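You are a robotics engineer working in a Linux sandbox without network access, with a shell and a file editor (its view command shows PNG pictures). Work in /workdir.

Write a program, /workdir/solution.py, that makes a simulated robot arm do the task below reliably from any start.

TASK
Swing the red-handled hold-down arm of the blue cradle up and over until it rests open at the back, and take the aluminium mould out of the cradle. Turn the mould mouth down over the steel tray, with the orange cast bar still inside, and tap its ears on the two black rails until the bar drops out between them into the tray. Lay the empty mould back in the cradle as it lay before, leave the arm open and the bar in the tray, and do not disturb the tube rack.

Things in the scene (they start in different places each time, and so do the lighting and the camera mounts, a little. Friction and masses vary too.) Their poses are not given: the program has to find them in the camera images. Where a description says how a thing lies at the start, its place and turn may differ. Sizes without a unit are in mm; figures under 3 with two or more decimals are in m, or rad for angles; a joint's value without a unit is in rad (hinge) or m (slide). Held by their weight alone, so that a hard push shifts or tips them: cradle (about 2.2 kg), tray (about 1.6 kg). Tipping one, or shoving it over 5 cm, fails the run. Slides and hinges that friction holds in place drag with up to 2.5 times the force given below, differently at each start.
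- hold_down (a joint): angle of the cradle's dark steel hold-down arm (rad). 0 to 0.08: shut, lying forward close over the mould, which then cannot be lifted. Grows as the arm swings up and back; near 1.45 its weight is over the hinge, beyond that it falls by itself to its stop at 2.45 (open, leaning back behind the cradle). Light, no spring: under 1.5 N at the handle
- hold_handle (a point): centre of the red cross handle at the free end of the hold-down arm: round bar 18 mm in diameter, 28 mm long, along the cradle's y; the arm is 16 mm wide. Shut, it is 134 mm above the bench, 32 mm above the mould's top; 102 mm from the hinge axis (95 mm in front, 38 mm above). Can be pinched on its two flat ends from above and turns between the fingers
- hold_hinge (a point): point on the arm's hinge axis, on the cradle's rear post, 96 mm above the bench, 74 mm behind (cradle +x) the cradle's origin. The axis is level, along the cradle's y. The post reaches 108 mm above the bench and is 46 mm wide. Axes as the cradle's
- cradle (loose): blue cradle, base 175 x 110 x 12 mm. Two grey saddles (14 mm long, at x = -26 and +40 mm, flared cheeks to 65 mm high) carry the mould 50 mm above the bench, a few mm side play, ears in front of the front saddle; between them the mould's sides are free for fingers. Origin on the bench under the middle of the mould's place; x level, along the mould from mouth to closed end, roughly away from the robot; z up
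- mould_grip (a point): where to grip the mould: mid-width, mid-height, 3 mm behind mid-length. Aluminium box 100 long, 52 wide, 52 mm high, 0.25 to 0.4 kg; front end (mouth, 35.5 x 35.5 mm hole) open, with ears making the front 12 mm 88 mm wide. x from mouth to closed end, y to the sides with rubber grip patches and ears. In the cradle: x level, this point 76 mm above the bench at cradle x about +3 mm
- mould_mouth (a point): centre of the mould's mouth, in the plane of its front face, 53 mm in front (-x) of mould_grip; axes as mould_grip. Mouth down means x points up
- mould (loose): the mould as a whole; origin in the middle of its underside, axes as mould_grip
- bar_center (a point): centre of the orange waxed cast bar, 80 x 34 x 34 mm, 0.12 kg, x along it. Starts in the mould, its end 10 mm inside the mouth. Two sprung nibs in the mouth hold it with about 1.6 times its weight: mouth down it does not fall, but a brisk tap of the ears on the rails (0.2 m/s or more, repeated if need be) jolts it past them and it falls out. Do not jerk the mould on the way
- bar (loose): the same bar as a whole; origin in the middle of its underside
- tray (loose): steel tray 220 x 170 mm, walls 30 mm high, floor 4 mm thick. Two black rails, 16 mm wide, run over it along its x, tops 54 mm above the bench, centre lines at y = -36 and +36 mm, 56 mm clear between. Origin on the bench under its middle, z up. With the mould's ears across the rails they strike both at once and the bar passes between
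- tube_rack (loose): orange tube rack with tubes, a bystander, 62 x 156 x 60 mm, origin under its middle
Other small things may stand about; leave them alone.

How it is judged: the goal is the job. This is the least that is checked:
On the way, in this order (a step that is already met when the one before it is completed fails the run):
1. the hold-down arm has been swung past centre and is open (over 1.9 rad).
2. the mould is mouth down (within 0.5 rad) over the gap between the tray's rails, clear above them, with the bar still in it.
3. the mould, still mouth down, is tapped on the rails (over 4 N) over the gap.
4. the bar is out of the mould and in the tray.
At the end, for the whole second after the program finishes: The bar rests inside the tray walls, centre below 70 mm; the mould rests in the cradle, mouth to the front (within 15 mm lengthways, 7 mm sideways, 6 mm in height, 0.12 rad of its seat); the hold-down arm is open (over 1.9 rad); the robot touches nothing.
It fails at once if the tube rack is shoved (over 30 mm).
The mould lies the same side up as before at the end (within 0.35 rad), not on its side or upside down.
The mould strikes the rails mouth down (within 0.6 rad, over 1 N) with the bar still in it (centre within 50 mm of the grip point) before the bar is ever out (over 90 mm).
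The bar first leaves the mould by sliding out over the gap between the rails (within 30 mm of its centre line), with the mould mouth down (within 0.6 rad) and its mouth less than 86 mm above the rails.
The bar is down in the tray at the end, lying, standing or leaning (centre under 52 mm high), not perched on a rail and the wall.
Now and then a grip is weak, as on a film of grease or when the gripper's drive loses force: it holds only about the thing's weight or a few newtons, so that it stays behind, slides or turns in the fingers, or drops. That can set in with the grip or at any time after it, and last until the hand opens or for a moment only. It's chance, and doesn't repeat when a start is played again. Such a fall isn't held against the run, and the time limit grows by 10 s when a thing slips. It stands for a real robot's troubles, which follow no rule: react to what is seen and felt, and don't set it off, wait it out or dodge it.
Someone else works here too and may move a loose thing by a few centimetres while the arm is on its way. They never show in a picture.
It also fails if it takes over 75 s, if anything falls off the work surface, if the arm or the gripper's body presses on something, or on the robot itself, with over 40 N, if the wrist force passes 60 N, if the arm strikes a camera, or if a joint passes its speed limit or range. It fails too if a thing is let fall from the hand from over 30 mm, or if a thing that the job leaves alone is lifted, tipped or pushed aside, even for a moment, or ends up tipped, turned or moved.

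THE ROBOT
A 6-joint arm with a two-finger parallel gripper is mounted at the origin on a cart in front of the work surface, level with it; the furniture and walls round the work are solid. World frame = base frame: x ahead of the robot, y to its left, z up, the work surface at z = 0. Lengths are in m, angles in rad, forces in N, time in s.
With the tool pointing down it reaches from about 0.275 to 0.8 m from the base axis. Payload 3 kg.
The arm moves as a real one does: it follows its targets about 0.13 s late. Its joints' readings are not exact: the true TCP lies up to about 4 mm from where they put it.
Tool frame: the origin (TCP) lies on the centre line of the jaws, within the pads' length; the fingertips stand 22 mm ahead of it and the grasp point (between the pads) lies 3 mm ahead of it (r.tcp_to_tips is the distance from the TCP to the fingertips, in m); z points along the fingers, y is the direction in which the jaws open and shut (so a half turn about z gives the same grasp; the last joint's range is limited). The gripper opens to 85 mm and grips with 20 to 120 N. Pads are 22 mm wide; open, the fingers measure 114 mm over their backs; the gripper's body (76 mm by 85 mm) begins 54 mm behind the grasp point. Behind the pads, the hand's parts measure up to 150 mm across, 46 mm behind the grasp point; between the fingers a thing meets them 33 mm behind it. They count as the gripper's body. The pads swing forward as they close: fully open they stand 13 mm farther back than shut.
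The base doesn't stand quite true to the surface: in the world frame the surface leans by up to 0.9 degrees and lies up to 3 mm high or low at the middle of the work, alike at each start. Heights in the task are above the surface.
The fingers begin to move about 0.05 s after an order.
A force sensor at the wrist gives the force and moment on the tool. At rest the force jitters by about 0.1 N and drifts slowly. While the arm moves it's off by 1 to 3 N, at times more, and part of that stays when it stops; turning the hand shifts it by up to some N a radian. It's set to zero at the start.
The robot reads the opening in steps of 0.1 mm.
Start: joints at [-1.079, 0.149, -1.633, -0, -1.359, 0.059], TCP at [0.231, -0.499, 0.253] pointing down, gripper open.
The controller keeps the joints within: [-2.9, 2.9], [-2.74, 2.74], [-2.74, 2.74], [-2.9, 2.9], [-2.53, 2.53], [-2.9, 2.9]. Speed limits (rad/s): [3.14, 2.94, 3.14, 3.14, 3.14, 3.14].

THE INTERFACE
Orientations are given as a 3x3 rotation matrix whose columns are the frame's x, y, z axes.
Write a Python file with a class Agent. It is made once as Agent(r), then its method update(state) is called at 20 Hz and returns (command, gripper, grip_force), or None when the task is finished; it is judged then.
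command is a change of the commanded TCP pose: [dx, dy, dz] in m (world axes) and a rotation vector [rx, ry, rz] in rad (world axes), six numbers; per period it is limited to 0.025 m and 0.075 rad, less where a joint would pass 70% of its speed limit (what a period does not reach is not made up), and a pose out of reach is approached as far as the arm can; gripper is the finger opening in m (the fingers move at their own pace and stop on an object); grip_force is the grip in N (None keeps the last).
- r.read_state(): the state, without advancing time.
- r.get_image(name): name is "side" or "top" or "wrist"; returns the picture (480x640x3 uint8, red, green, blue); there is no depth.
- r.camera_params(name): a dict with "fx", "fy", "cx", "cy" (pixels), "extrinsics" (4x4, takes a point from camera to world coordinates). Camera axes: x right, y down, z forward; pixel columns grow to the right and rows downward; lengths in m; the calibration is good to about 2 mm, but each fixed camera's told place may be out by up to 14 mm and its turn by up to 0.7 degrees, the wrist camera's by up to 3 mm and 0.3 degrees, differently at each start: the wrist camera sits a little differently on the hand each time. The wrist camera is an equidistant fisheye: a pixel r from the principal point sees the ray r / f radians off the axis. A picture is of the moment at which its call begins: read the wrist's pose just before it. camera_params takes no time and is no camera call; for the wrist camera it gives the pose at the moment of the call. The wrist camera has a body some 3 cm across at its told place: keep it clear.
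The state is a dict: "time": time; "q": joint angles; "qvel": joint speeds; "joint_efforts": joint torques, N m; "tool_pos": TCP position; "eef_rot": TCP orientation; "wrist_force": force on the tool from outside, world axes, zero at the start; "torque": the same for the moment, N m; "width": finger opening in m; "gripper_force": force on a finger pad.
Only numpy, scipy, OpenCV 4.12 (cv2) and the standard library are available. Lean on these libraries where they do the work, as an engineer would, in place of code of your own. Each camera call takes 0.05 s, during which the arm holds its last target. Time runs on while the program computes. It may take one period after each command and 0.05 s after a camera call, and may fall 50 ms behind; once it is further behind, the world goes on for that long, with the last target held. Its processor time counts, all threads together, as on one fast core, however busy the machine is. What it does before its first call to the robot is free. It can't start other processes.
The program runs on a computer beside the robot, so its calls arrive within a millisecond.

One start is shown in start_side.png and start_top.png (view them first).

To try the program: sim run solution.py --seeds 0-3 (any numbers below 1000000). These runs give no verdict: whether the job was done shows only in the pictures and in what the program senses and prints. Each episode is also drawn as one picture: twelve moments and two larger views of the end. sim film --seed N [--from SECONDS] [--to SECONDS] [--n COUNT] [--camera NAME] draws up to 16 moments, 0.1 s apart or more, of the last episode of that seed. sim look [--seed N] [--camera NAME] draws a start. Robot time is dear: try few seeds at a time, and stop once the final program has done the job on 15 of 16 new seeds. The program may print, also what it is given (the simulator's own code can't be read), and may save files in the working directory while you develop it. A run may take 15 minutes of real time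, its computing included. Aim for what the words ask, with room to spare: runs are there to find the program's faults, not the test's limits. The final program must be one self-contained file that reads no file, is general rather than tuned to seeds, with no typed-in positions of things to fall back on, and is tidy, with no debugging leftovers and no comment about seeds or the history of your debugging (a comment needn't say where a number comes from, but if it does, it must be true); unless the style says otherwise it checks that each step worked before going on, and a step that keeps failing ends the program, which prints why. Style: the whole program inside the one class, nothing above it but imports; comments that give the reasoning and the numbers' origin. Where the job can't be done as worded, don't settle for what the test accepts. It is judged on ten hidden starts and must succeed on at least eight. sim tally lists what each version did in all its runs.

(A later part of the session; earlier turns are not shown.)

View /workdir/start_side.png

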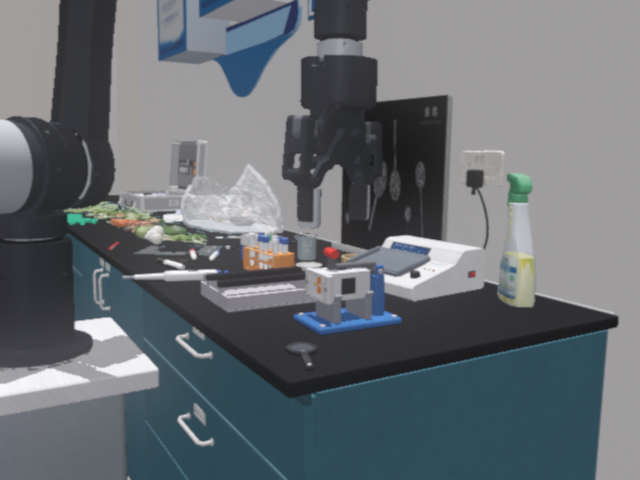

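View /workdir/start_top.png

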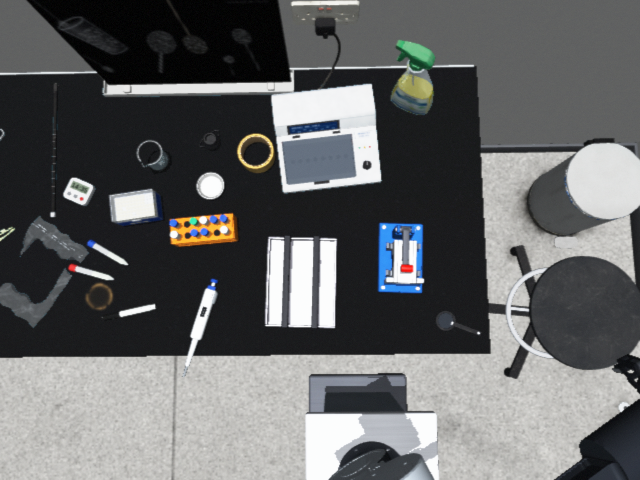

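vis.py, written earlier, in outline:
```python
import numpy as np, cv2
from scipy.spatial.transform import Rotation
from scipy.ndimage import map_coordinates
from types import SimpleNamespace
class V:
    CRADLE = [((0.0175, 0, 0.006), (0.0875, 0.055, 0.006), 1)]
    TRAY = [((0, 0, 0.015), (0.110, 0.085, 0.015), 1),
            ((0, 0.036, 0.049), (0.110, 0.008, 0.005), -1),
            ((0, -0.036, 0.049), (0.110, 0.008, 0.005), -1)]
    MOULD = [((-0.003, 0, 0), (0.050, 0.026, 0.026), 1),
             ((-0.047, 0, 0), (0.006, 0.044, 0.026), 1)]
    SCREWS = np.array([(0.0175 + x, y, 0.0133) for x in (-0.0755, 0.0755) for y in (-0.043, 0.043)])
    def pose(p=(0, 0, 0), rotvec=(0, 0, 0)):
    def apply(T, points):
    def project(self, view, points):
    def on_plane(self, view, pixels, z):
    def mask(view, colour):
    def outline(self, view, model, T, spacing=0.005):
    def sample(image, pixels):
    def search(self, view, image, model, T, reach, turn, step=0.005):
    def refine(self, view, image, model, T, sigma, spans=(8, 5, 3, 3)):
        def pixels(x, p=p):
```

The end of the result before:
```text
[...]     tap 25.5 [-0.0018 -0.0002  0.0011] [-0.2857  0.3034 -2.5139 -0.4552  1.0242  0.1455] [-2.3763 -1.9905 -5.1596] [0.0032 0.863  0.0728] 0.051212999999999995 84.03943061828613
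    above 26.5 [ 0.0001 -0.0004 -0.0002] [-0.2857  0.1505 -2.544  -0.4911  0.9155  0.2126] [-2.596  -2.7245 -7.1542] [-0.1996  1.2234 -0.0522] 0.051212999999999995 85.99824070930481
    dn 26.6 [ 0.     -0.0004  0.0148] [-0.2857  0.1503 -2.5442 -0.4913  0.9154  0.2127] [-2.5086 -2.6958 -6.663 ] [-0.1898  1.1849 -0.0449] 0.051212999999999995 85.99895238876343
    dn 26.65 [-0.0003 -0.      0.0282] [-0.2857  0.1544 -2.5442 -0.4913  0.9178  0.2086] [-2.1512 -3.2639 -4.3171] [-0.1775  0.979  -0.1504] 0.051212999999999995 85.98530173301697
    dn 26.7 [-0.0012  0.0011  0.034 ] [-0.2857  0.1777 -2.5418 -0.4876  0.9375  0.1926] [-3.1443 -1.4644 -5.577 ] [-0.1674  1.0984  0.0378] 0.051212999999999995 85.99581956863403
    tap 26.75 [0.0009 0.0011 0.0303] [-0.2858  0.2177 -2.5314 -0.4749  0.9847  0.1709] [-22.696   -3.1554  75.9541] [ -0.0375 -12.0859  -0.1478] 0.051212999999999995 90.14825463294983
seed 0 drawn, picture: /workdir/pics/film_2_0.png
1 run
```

```bash
cd /workdir; sim film --seed 0 --from 25.1 --to 26.8 --n 12 --camera side; cat > dump.py <<'E'
import pickle,sys,cv2,numpy as np
log,sh=pickle.load(open(sys.argv[1],'rb'))[:2]
print([(i,s[0],round(s[3]['time'],1)) for i,s in enumerate(sh)])
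idx=[int(x) for x in sys.argv[2:]] or range(len(sh))
a=[]
for i in idx:
    x=sh[i][2][...,::-1].copy(); cv2.putText(x,f"{i} t={sh[i][3]['time']:.1f}",(5,15),0,.5,(0,255,0)); a.append(x)
while len(a)%3: a.append(a[0]*0)
cv2.imwrite('m.png',np.vstack([np.hstack(a[i:i+3]) for i in range(0,len(a),3)]))
E
python3 dump.py d/e1.pkl; ls pics
```

View /workdir/m.png

View /workdir/pics/film_2_0.png

```text
picture: /workdir/pics/part_0_0.png
[(0, 'top', 0.0), (1, 'wrist', 3.0), (2, 'wrist', 4.0), (3, 'wrist', 4.8), (4, 'side', 7.5), (5, 'wrist', 10.2), (6, 'wrist', 11.6), (7, 'wrist', 12.4), (8, 'side', 12.5), (9, 'wrist', 13.9), (10, 'wrist', 15.8), (11, 'wrist', 19.2), (12, 'side', 19.3), (13, 'top', 19.4), (14, 'side', 23.4), (15, 'side', 24.9)]
film_1_0.png
film_2_0.png
look_1.png
look_2.png
look_3.png
look_4.png
look_5.png
look_6.png
look_7.png
part_0_0.png
```

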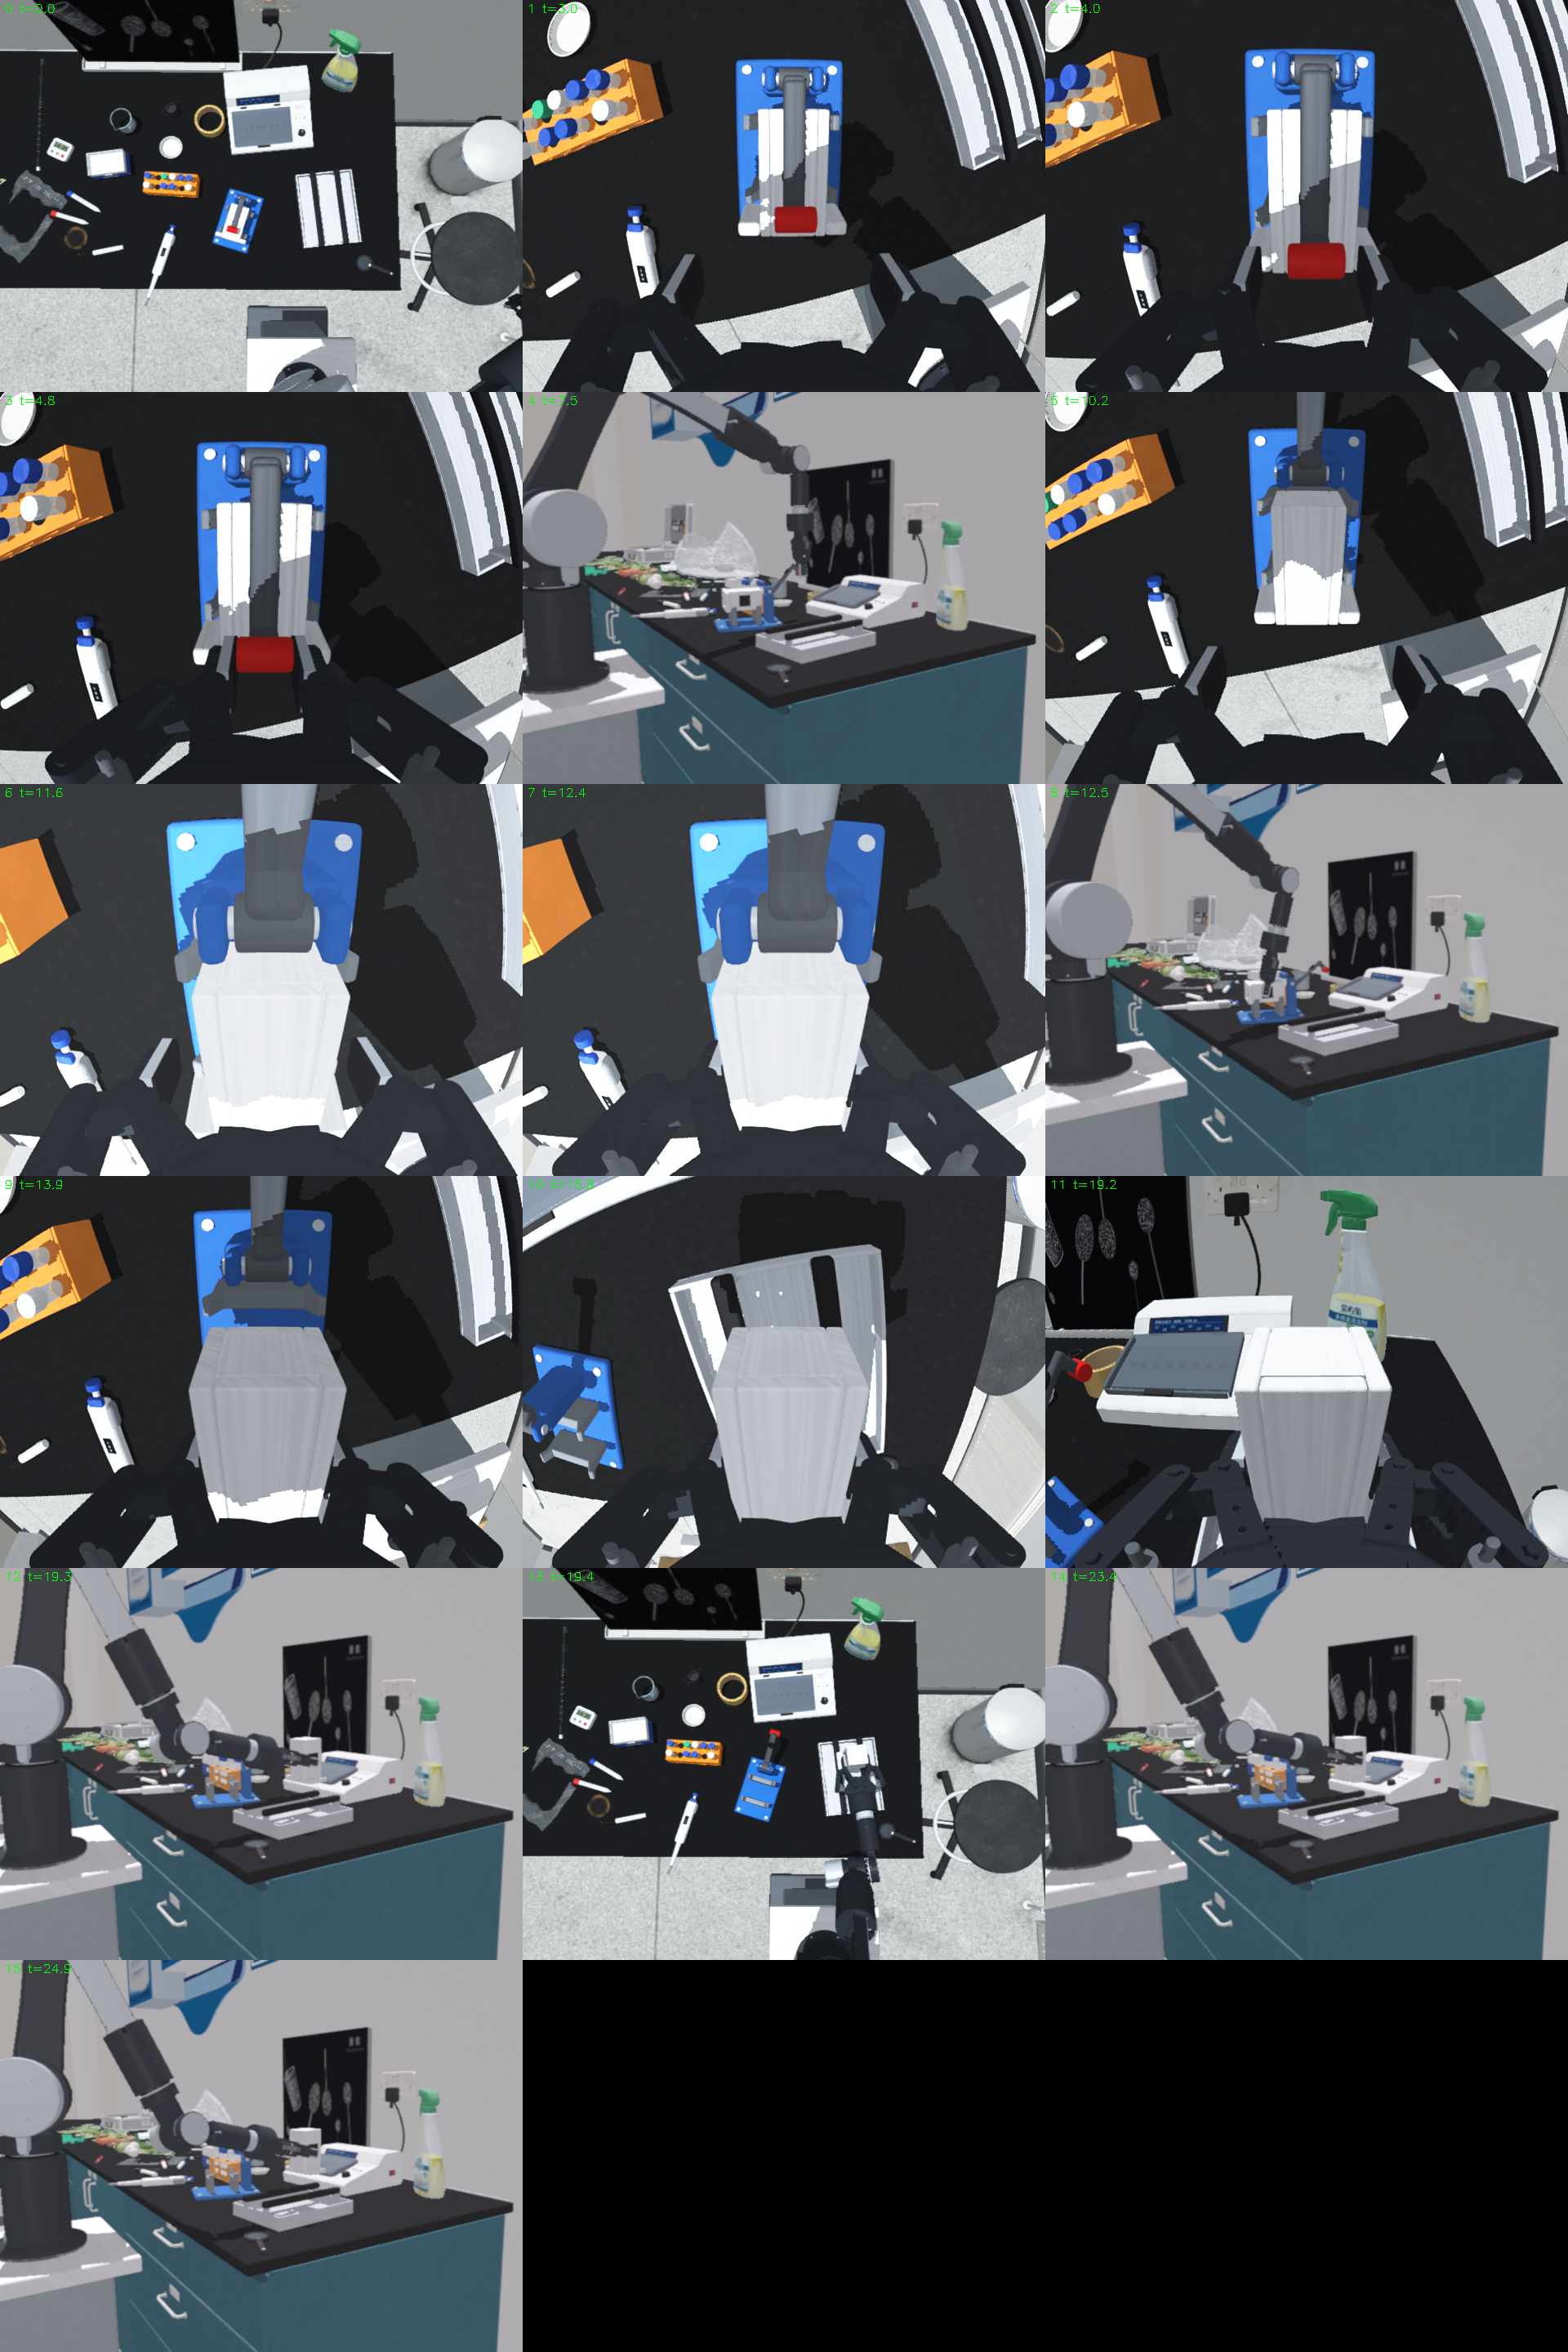

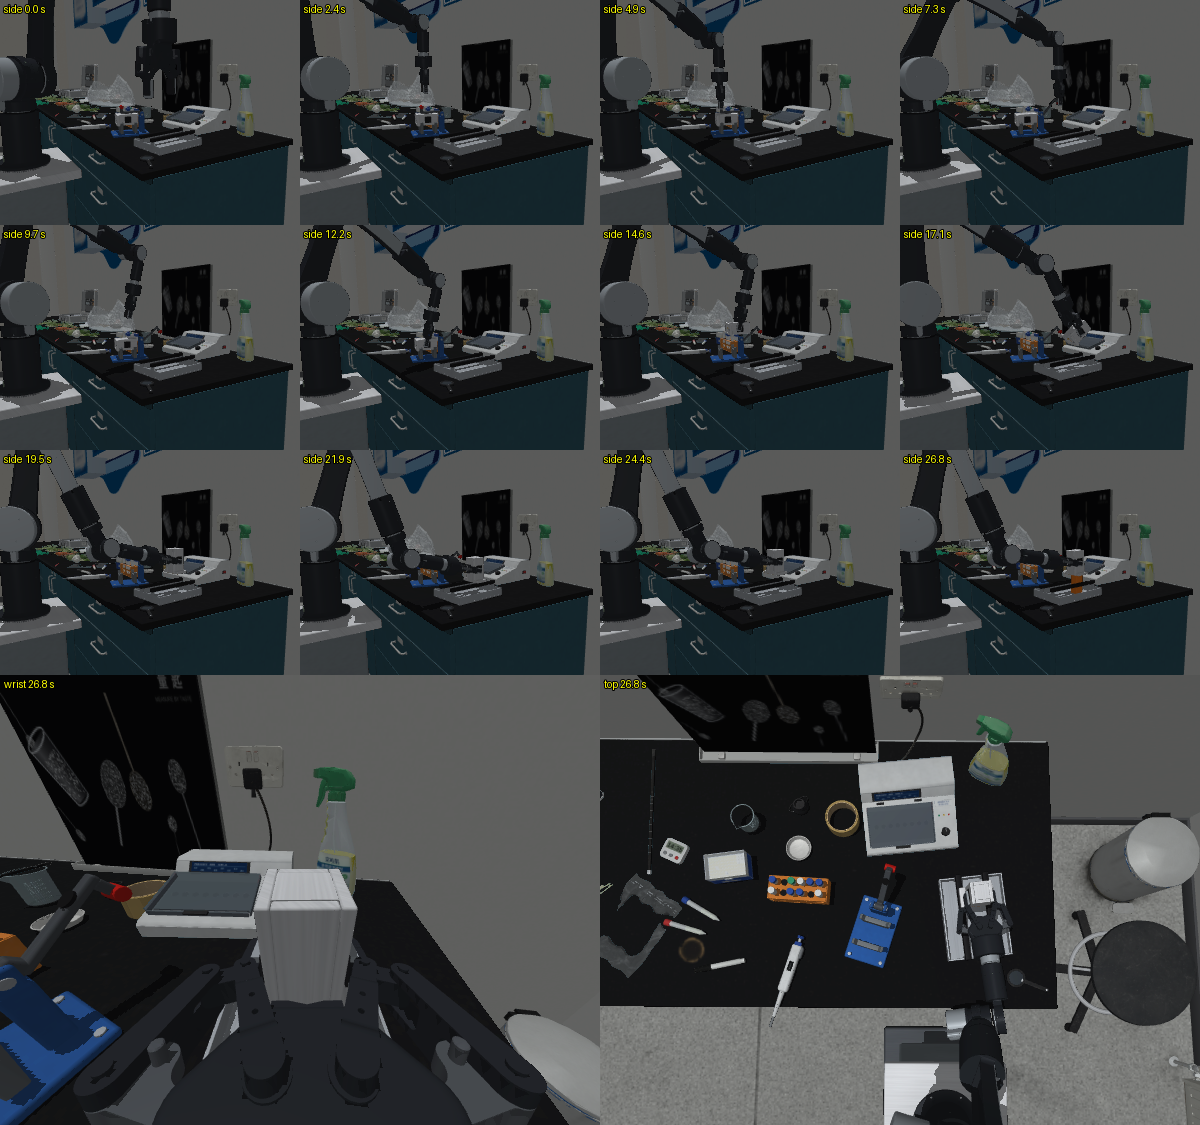

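```bash
cd /workdir; cat > an.py <<'E'
import pickle,numpy as np
np.set_printoptions(precision=2,suppress=True,linewidth=160)
log,sh=pickle.load(open('d/e1.pkl','rb'))
for i,s in enumerate(log):
    t=s['time']
    if (4.8<t<8.1 and i%2==0) or 12.5<t<13.0 or 21.7<t<22.3: print(round(t,2),s['cmd'][:3,3]*1e3,s['tool_pos']*1e3,s['wrist_force'],s['torque'])
z=np.array([s['tool_pos'][2] for s in log]);c=np.array([s['cmd'][2,3] for s in log]);t=np.array([s['time'] for s in log])
ok=[i for i in range(5,len(t)) if t[i]>18.3 and z[i-3:i+1].min()>z[t>18].min()+.0015 and t[i]-t[i-4]<.21]
A=np.array([np.r_[z[i-2]-z[i-1],c[i-4:i]-z[i-1],1e-3] for i in ok]);b=(z-np.roll(z,1))[ok]
x=np.linalg.lstsq(A,b,rcond=None)[0];print(x,np.std(A@x-b)*1e3)
def sim(d):
    c=np.r_[np.zeros(5),np.cumsum(np.r_[d,np.zeros(8)])];z=np.zeros(len(c))
    for i in range(5,len(c)): z[i]=z[i-1]+np.r_[z[i-2]-z[i-1],c[i-4:i]-z[i-1],0]@x
    return z[5:]
from scipy.interpolate import CubicSpline
for H,d in [(39.5,[10]*4),(39.5,[12.5]*3+[3.5]),(45,[8,14,14,14,-5]),(45,[6,12,12,12,12,-9]),(45,[6,11,11,11,11,-5]),(45,[8,13,13,13,-2]),(45,[8,14,14,14,-10,5])]:
    z=sim(d);f=CubicSpline(np.arange(len(z))*.05,z);r=f.solve(H,extrapolate=False);print(d,z[:12],f(r[:1],1),z.max()-H)
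E
python3 an.py
```

```text
4.9 [456.34 199.59 143.88] [456.4  199.21 143.43] [-7.13  2.1  12.87] [ 0.54  0.5  -0.15]
5.0 [457.44 199.26 146.44] [456.4  199.22 143.43] [-7.21  2.07 12.96] [ 0.53  0.5  -0.15]
5.1 [459.41 198.66 150.58] [456.4  199.21 143.43] [-7.31  1.94 12.78] [ 0.51  0.5  -0.18]
5.2 [462.4  197.76 156.13] [456.59 198.56 143.74] [-5.87  3.1  -1.16] [0.85 0.26 0.08]
5.3 [466.63 196.48 162.82] [457.8  197.29 146.87] [-4.61  2.89 -4.35] [0.91 0.27 0.08]
5.4 [472.3  194.76 170.3 ] [461.32 196.07 153.94] [-6.68  1.14 -4.09] [0.46 0.56 0.02]
5.5 [479.57 192.56 178.14] [466.8  194.5  163.04] [-6.4  -5.08 -4.76] [-0.57  0.51  0.03]
5.6 [488.51 189.86 185.83] [474.1  192.77 173.22] [-5.19 -5.02 -5.45] [-0.69  0.35 -0.01]
5.7 [499.1  186.65 192.85] [482.25 190.7  182.  ] [-6.8  -5.59 -4.46] [-0.71  0.68 -0.01]
5.8 [511.19 183.   198.69] [491.31 188.02 189.33] [-9.57 -4.35 -1.07] [-0.49  1.21 -0.01]
5.9 [524.45 178.98 202.9 ] [502.33 184.98 196.1 ] [-9.82 -4.88  0.13] [-0.45  1.24  0.02]
6.0 [538.5  174.73 205.13] [514.75 181.39 201.84] [-9.44 -3.07  1.43] [-0.38  1.29  0.04]
6.1 [552.81 170.4  205.21] [528.3  177.42 206.  ] [-10.12  -3.11   3.48] [-0.38  1.34  0.05]
6.2 [566.87 166.15 203.13] [542.63 173.21 208.25] [-10.16  -4.21   6.15] [-0.47  1.3   0.05]
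6.3 [580.18 162.12 199.07] [557.23 168.89 208.37] [-10.    -5.4    8.04] [-0.59  1.16  0.05]
6.4 [592.32 158.45 193.37] [571.57 164.63 206.33] [-8.03 -5.24  9.19] [-0.69  0.91  0.04]
6.5 [602.99 155.22 186.46] [584.65 160.66 202.46] [-5.65 -2.1  11.02] [-0.02  0.36  0.05]
6.6 [612.01 152.49 178.87] [596.12 157.23 197.29] [-2.57 -0.36 12.21] [ 0.3  -0.1   0.03]
6.7 [619.35 150.27 171.12] [606.93 154.08 190.57] [ 0.89 -1.66 13.68] [-0.   -0.44  0.04]
6.8 [625.1  148.53 163.7 ] [616.13 151.38 183.12] [ 1.53 -1.83 13.08] [ 0.01 -0.81  0.03]
6.9 [629.39 147.23 157.06] [623.56 149.2  175.54] [ 3.06 -2.06 13.8 ] [-0.08 -1.06  0.02]
7.0 [632.45 146.31 151.54] [628.8  147.28 168.  ] [ 2.54 -2.83 10.46] [-0.22 -0.92  0.01]
7.1 [634.45 145.7  147.42] [632.35 145.84 160.98] [ 2.06 -2.46  8.88] [-0.17 -0.82 -0.01]
7.2 [635.58 145.36 144.87] [634.91 144.9  155.33] [ 1.73 -2.55  7.53] [-0.17 -0.79 -0.01]
7.3 [635.94 145.25 144.01] [636.62 144.31 151.34] [ 1.92 -2.9   6.69] [-0.18 -0.78 -0.02]
7.4 [635.94 145.25 144.01] [637.51 143.99 149.02] [ 1.81 -2.79  6.97] [-0.15 -0.78 -0.01]
7.5 [635.94 145.25 144.01] [637.77 143.9  148.27] [ 1.78 -2.95  6.64] [-0.18 -0.75 -0.04]
7.65 [635.94 145.25 144.01] [637.79 143.89 148.25] [ 1.46 -2.9   6.45] [-0.17 -0.69 -0.04]
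7.75 [635.94 145.25 144.01] [637.54 143.93 147.73] [-5.12 -0.84  0.16] [-0.02  0.2   0.05]
7.85 [635.94 145.25 144.01] [637.43 143.89 147.22] [-5.02 -1.01 -0.07] [-0.03  0.16  0.04]
7.95 [635.94 145.25 144.01] [637.97 144.04 147.04] [-5.06 -1.01 -0.09] [-0.03  0.17  0.04]
8.05 [635.94 145.25 144.01] [638.24 144.11 147.02] [-5.09 -0.94 -0.2 ] [-0.05  0.17  0.04]
12.6 [477.08 194.73  82.11] [477.41 194.63  80.86] [-4.06 -0.12 25.46] [0.76 0.76 0.03]
12.65 [477.08 194.73  84.6 ] [477.41 194.63  80.86] [-4.14 -0.07 25.51] [0.74 0.76 0.03]
12.7 [477.08 194.73  87.99] [477.41 194.63  80.86] [-4.12 -0.03 25.41] [0.75 0.75 0.04]
12.75 [477.08 194.73  92.18] [477.41 194.63  80.86] [-4.26 -0.11 25.49] [0.73 0.75 0.04]
12.8 [477.08 194.73  97.07] [477.33 194.6   80.92] [-3.07  0.05  6.32] [ 0.34 -0.11 -0.02]
12.85 [477.08 194.73 102.52] [476.67 194.39  81.69] [-4.43 -0.71 -2.44] [-0.07 -0.24  0.06]
12.9 [477.08 194.73 108.38] [475.08 193.92  83.93] [-4.95 -0.99 -3.31] [-0.11 -0.19  0.06]
12.95 [477.08 194.73 114.48] [473.24 193.39  87.81] [-5.78 -1.89 -2.96] [-0.17 -0.11  0.06]
21.75 [562.   -76.65  96.88] [562.1  -76.87  99.16] [-2.24 -1.93 -8.46] [-0.21  1.42 -0.04]
21.8 [562.   -76.65  96.38] [562.1  -76.87  98.66] [-2.17 -2.21 -8.32] [-0.21  1.43 -0.03]
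21.85 [562.   -76.65  95.88] [562.1  -76.88  98.16] [-1.93 -2.34 -8.02] [-0.22  1.42 -0.05]
21.9 [562.   -76.65  95.38] [562.23 -76.89  98.01] [-2.98 -2.46 -5.61] [-0.04  1.01 -0.02]
21.95 [562.   -76.65  94.88] [562.45 -76.9   97.99] [-3.39 -2.45 -3.38] [0.07 0.71 0.  ]
22.0 [562.   -76.65  94.88] [562.69 -76.92  97.96] [-4.02 -2.26 -0.84] [0.23 0.42 0.05]
22.05 [562.   -76.65  94.88] [562.92 -76.94  97.93] [-4.54 -2.32  1.91] [0.37 0.05 0.1 ]
22.1 [562.   -76.65  94.88] [563.13 -76.95  97.92] [-4.8  -2.34  3.54] [ 0.47 -0.12  0.11]
22.15 [562.   -76.65  94.88] [563.26 -76.96  97.91] [-4.95 -2.19  3.84] [ 0.49 -0.2   0.12]
22.2 [562.   -76.65  94.88] [563.33 -76.96  97.91] [-4.87 -2.18  4.02] [ 0.52 -0.21  0.14]
22.25 [562.   -76.65  94.88] [563.34 -76.96  97.91] [-5.11 -2.25  3.96] [ 0.53 -0.21  0.15]
[-0.56 -0.26  0.33  0.05  0.01  0.05] 0.3170685712847581
[10, 10, 10, 10] [ 0.    0.08  0.73  5.42 12.99 22.37 32.29 38.72 42.45 44.23 44.72 44.43] [89.] 5.217750374335445
[12.5, 12.5, 12.5, 3.5] [ 0.    0.1   0.92  6.78 16.17 27.37 36.14 41.59 44.55 45.77 45.89 45.36] [105.27] 6.385319867148496
[8, 14, 14, 14, -5] [ 0.    0.06  0.64  4.78 13.65 25.6  38.53 45.19 48.87 50.45 50.68 50.13] [92.3] 5.683614318383505
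[6, 12, 12, 12, 12, -9] [ 0.    0.05  0.49  3.7  11.05 21.27 33.11 44.83 49.02 50.87 51.2  50.65] [158.41] 6.201752051938556
[6, 11, 11, 11, 11, -5] [ 0.    0.05  0.48  3.62 10.51 19.97 30.91 41.87 47.03 49.66 50.56 50.4 ] [98.13] 5.561576134382861
[8, 13, 13, 13, -2] [ 0.    0.06  0.63  4.71 13.11 24.34 36.56 43.84 48.02 49.99 50.49 50.11] [96.15] 5.489458768476226
[8, 14, 14, 14, -10, 5] [ 0.    0.06  0.64  4.78 13.65 25.56 38.25 43.17 47.43 49.51 50.13 49.86] [91.16] 5.126088858822982
```

```bash
cd /workdir; cat > mf.py <<'E'
from vis import *
import pickle,time,itertools
np.set_printoptions(precision=4,suppress=True,linewidth=160)
class M(V):
    def __init__(self):
        self.rng=np.random.default_rng(0); self.edges,self.faces=self.mould_samples()
    def mould_samples(self):
        edges, faces = [], []
        axes = np.eye(3)
        boxes=[((-0.003, 0, 0), (0.0495, 0.0255, 0.0255)),((-0.047, 0, 0), (0.0055, 0.0435, 0.0255))]
        for number,(centre, half) in enumerate(boxes):
            for k, i, j in ((0, 1, 2), (1, 2, 0), (2, 0, 1)):
                for a, b in itertools.product((-1, 1), repeat=2):
                    n=max(1,round(half[k]/0.005))
                    for s in (np.arange(n)+.5)/n*2-1:
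                        p = centre + (s*axes[k] + a*axes[i] + b*axes[j]) * half
                        if (number==0 and p[0]<-.042) or (number==1 and p[0]>-.043 and abs(p[1])<.026): continue
                        edges.append((p, axes[k], a*axes[i], b*axes[j]))
        for side in (-1, 1):
            n=side*axes[1]
            for a in (-.015,.015):
                for s in (-.009,0,.009):
                    edges += [((a,side*.026,s),axes[2],n,n),((s,side*.026,a),axes[0],n,n)]
            for u in (-1,1):
                faces += [((x,side*.026,u*.007),n,(0,0,0)) for x in (-.007,.007)]
                faces += [((x,side*.026,u*.015),n,(1,0,0)) for x in (-.022,.03)]
                faces += [((x,u*.016,side*.026),side*axes[2],(1,0,0)) for x in (-.043,-.016,.01,.037)]
                faces += [((.047,u*.015,side*.015),axes[0],(1,0,0)),((-.053,u*.03,side*.015),-axes[0],(1,0,0))]
        return np.array(edges,np.float32),np.array(faces,np.float32)
    def hand_mask(self,view,tool,width):
        m=np.zeros(view.hsv.shape[:2],np.uint8)
        boxes=[((0,0,-.08),(.039,.075,.032))]
        for s in (-1,1): boxes+=[((0,s*(width/2+.008),-.003),(.012,.009,.024)),((0,s*(width/4+.04),-.036),(.02,.03,.018))]
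        for c,h in boxes:
            pts=np.array(c)+np.array(list(itertools.product((-1,0,1),repeat=3)))*h
            cv2.fillConvexPoly(m,cv2.convexHull(self.project(view,self.apply(tool,pts)).astype(np.int32)),1)
        return m>0
    def score(self,views,R,t,gap,draw=None):
        total=0;count=0
        e,f=self.edges,self.faces
        for v in views:
            eye=np.einsum('ni,nij->nj',v.T[:3,3]-t,R)
            def px(p): return self.project(v,p@R.transpose(0,2,1)+t[:,None])
            def facing(p,n): return eye@n.T>(p*n).sum(1)
            uv=px(e[:,0]); d=px(e[:,0]+1e-3*e[:,1])-uv
            n=d[...,::-1]*(1,-1)*gap/(np.linalg.norm(d,axis=2,keepdims=True)+1e-9)
            a,b=self.sample(v.grey,uv+n),self.sample(v.grey,uv-n)
            c=abs(a-b); c=c/(c+.25)
            ok=(facing(e[:,0],e[:,2])|facing(e[:,0],e[:,3]))&np.isfinite(c)
            w=abs(self.sample(v.metal,px(f[:,0]))-f[:,2,0]); okf=facing(f[:,0],f[:,1])&np.isfinite(w)
            total=total+np.where(ok,c,0).sum(1)-2*np.where(okf,w,0).sum(1); count=count+ok.sum(1)+10
            if draw is not None:
                im=v.rgb[...,::-1].copy(); im[np.isnan(v.grey)]+=np.uint8([0,0,40])
                for p in uv[0][ok[0]]: cv2.circle(im,tuple(np.round(p).astype(int).tolist()),1,(0,255,0),-1)
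                draw.append(im)
        return total/count
    def fit(self,views,T,spread,rounds=10,n=150):
        mean=np.zeros(6);cov=np.diag(np.square(spread));elite=np.zeros((1,6))
        for gap in np.geomspace(8,2,rounds):
            x=np.vstack([elite,self.rng.multivariate_normal(mean,cov,n)])
            R=T[:3,:3]@Rotation.from_rotvec(x[:,3:]).as_matrix();t=self.apply(T,x[:,:3])
            s=self.score(views,R,t,gap);o=np.argsort(-s)[:n//10];elite=x[o];mean=elite.mean(0);cov=.3*cov+np.cov(elite.T)
        return s[o[0]],T@self.pose(*elite[:5].mean(0).reshape(2,3))
    def prep(self,s):
        v=mk(*s[:3]);tool=np.eye(4);tool[:3,:3]=s[3]['eef_rot'];tool[:3,3]=s[3]['tool_pos'];v.tool=tool
        v.grey=cv2.GaussianBlur(np.log(np.maximum(v.rgb.min(2),50).astype(np.float32)),(0,0),1.2);v.metal=self.mask(v,'metal').astype(np.float32)
        if v.fisheye: h=self.hand_mask(v,tool,s[3]['width']);v.grey[h]=np.nan;v.metal[h]=np.nan
        return v
if __name__=='__main__':
    a=M();P=a.pose;log,sh=pickle.load(open('d/e1.pkl','rb'));dr=[]
    G=P((0,0,.003),(0,.25,0))@P((0,0,.003))@np.diag([1.,-1,-1,1]);seat=P((.4735,.1958,-.0018),(0,0,-.299))@P((.003,0,.076))
    for i in [5,6,7,9,10,11]:
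        v=a.prep(sh[i]);T0=seat if i==5 else v.tool@np.linalg.inv(G)
        for sp,n,r in ([([.004,.003,.002,0,0,.03],150,8)]*3 if i<7 else [([.004,.002,.004,0,.05,0],150,8)]*2+[([.02,.002,.015,0,.3,0],400,14)]*3):
            t=time.time();s,T=a.fit([v],T0,sp,r,n);D=np.linalg.inv(T0)@T;print(i,round(s,2),D[:3,3],Rotation.from_matrix(D[:3,:3]).as_rotvec(),round(time.time()-t,3))
        a.score([v],T[None,:3,:3],T[None,:3,3],2,dr)
    cv2.imwrite('m.png',np.vstack([np.hstack(dr[:3]),np.hstack(dr[3:])]))
E
OMP_NUM_THREADS=1 python3 mf.py
```

View /workdir/m.png

```text
5 0.57 [ 0.0033 -0.0008 -0.0008] [0.     0.     0.0007] 0.041
5 0.57 [ 0.0031 -0.0008 -0.0012] [ 0.      0.     -0.0005] 0.032
5 0.57 [ 0.0032 -0.0008 -0.0009] [ 0.      0.     -0.0015] 0.032
6 0.28 [-0.002   0.0006  0.0069] [-0.     -0.      0.0015] 0.03
6 0.27 [-0.0038 -0.0019  0.0037] [-0.      0.     -0.0144] 0.028
6 0.28 [-0.0031 -0.0003  0.0049] [-0.     -0.     -0.0423] 0.029
7 0.32 [0.0013 0.0002 0.0101] [ 0.      0.1915 -0.    ] 0.029
7 0.31 [0.0016 0.0002 0.0138] [-0.      0.0311 -0.    ] 0.029
7 0.33 [0.001  0.0001 0.0124] [-0.    -0.238  0.   ] 0.143
7 0.32 [0.0026 0.0004 0.0115] [-0.      0.2466  0.    ] 0.143
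7 0.34 [-0.0091 -0.0052 -0.0156] [-0.     0.326  0.   ] 0.19
9 0.45 [ 0.003   0.0002 -0.0014] [0.     0.0136 0.    ] 0.038
9 0.45 [ 0.0029  0.0002 -0.0016] [ 0.      0.0115 -0.    ] 0.036
9 0.45 [ 0.0029  0.0002 -0.0016] [0.     0.0131 0.    ] 0.202
9 0.45 [ 0.0029  0.0002 -0.0014] [0.     0.0135 0.    ] 0.147
9 0.45 [ 0.0029  0.0002 -0.0015] [0.     0.0112 0.    ] 0.148
10 0.27 [ 0.0031  0.0001 -0.0008] [-0.      0.0071 -0.    ] 0.029
10 0.27 [ 0.003   0.     -0.0009] [-0.      0.0175 -0.    ] 0.029
10 0.32 [ 0.0024  0.0014 -0.0147] [ 0.      0.2812 -0.    ] 0.178
10 0.33 [ 0.0016  0.0008 -0.0205] [ 0.      0.3867 -0.    ] 0.178
10 0.34 [-0.0075  0.0031 -0.0419] [ 0.      0.3882 -0.    ] 0.217
11 0.39 [0.0035 0.0007 0.0003] [ 0.     -0.0001  0.    ] 0.037
11 0.39 [0.0041 0.0012 0.0019] [0.     0.0073 0.    ] 0.049
11 0.4 [0.0043 0.0011 0.0022] [0.     0.0067 0.    ] 0.212
11 0.4 [0.0043 0.0012 0.0021] [-0.      0.0051  0.    ] 0.155
11 0.4 [0.0043 0.0012 0.0021] [0.     0.0059 0.    ] 0.158
```

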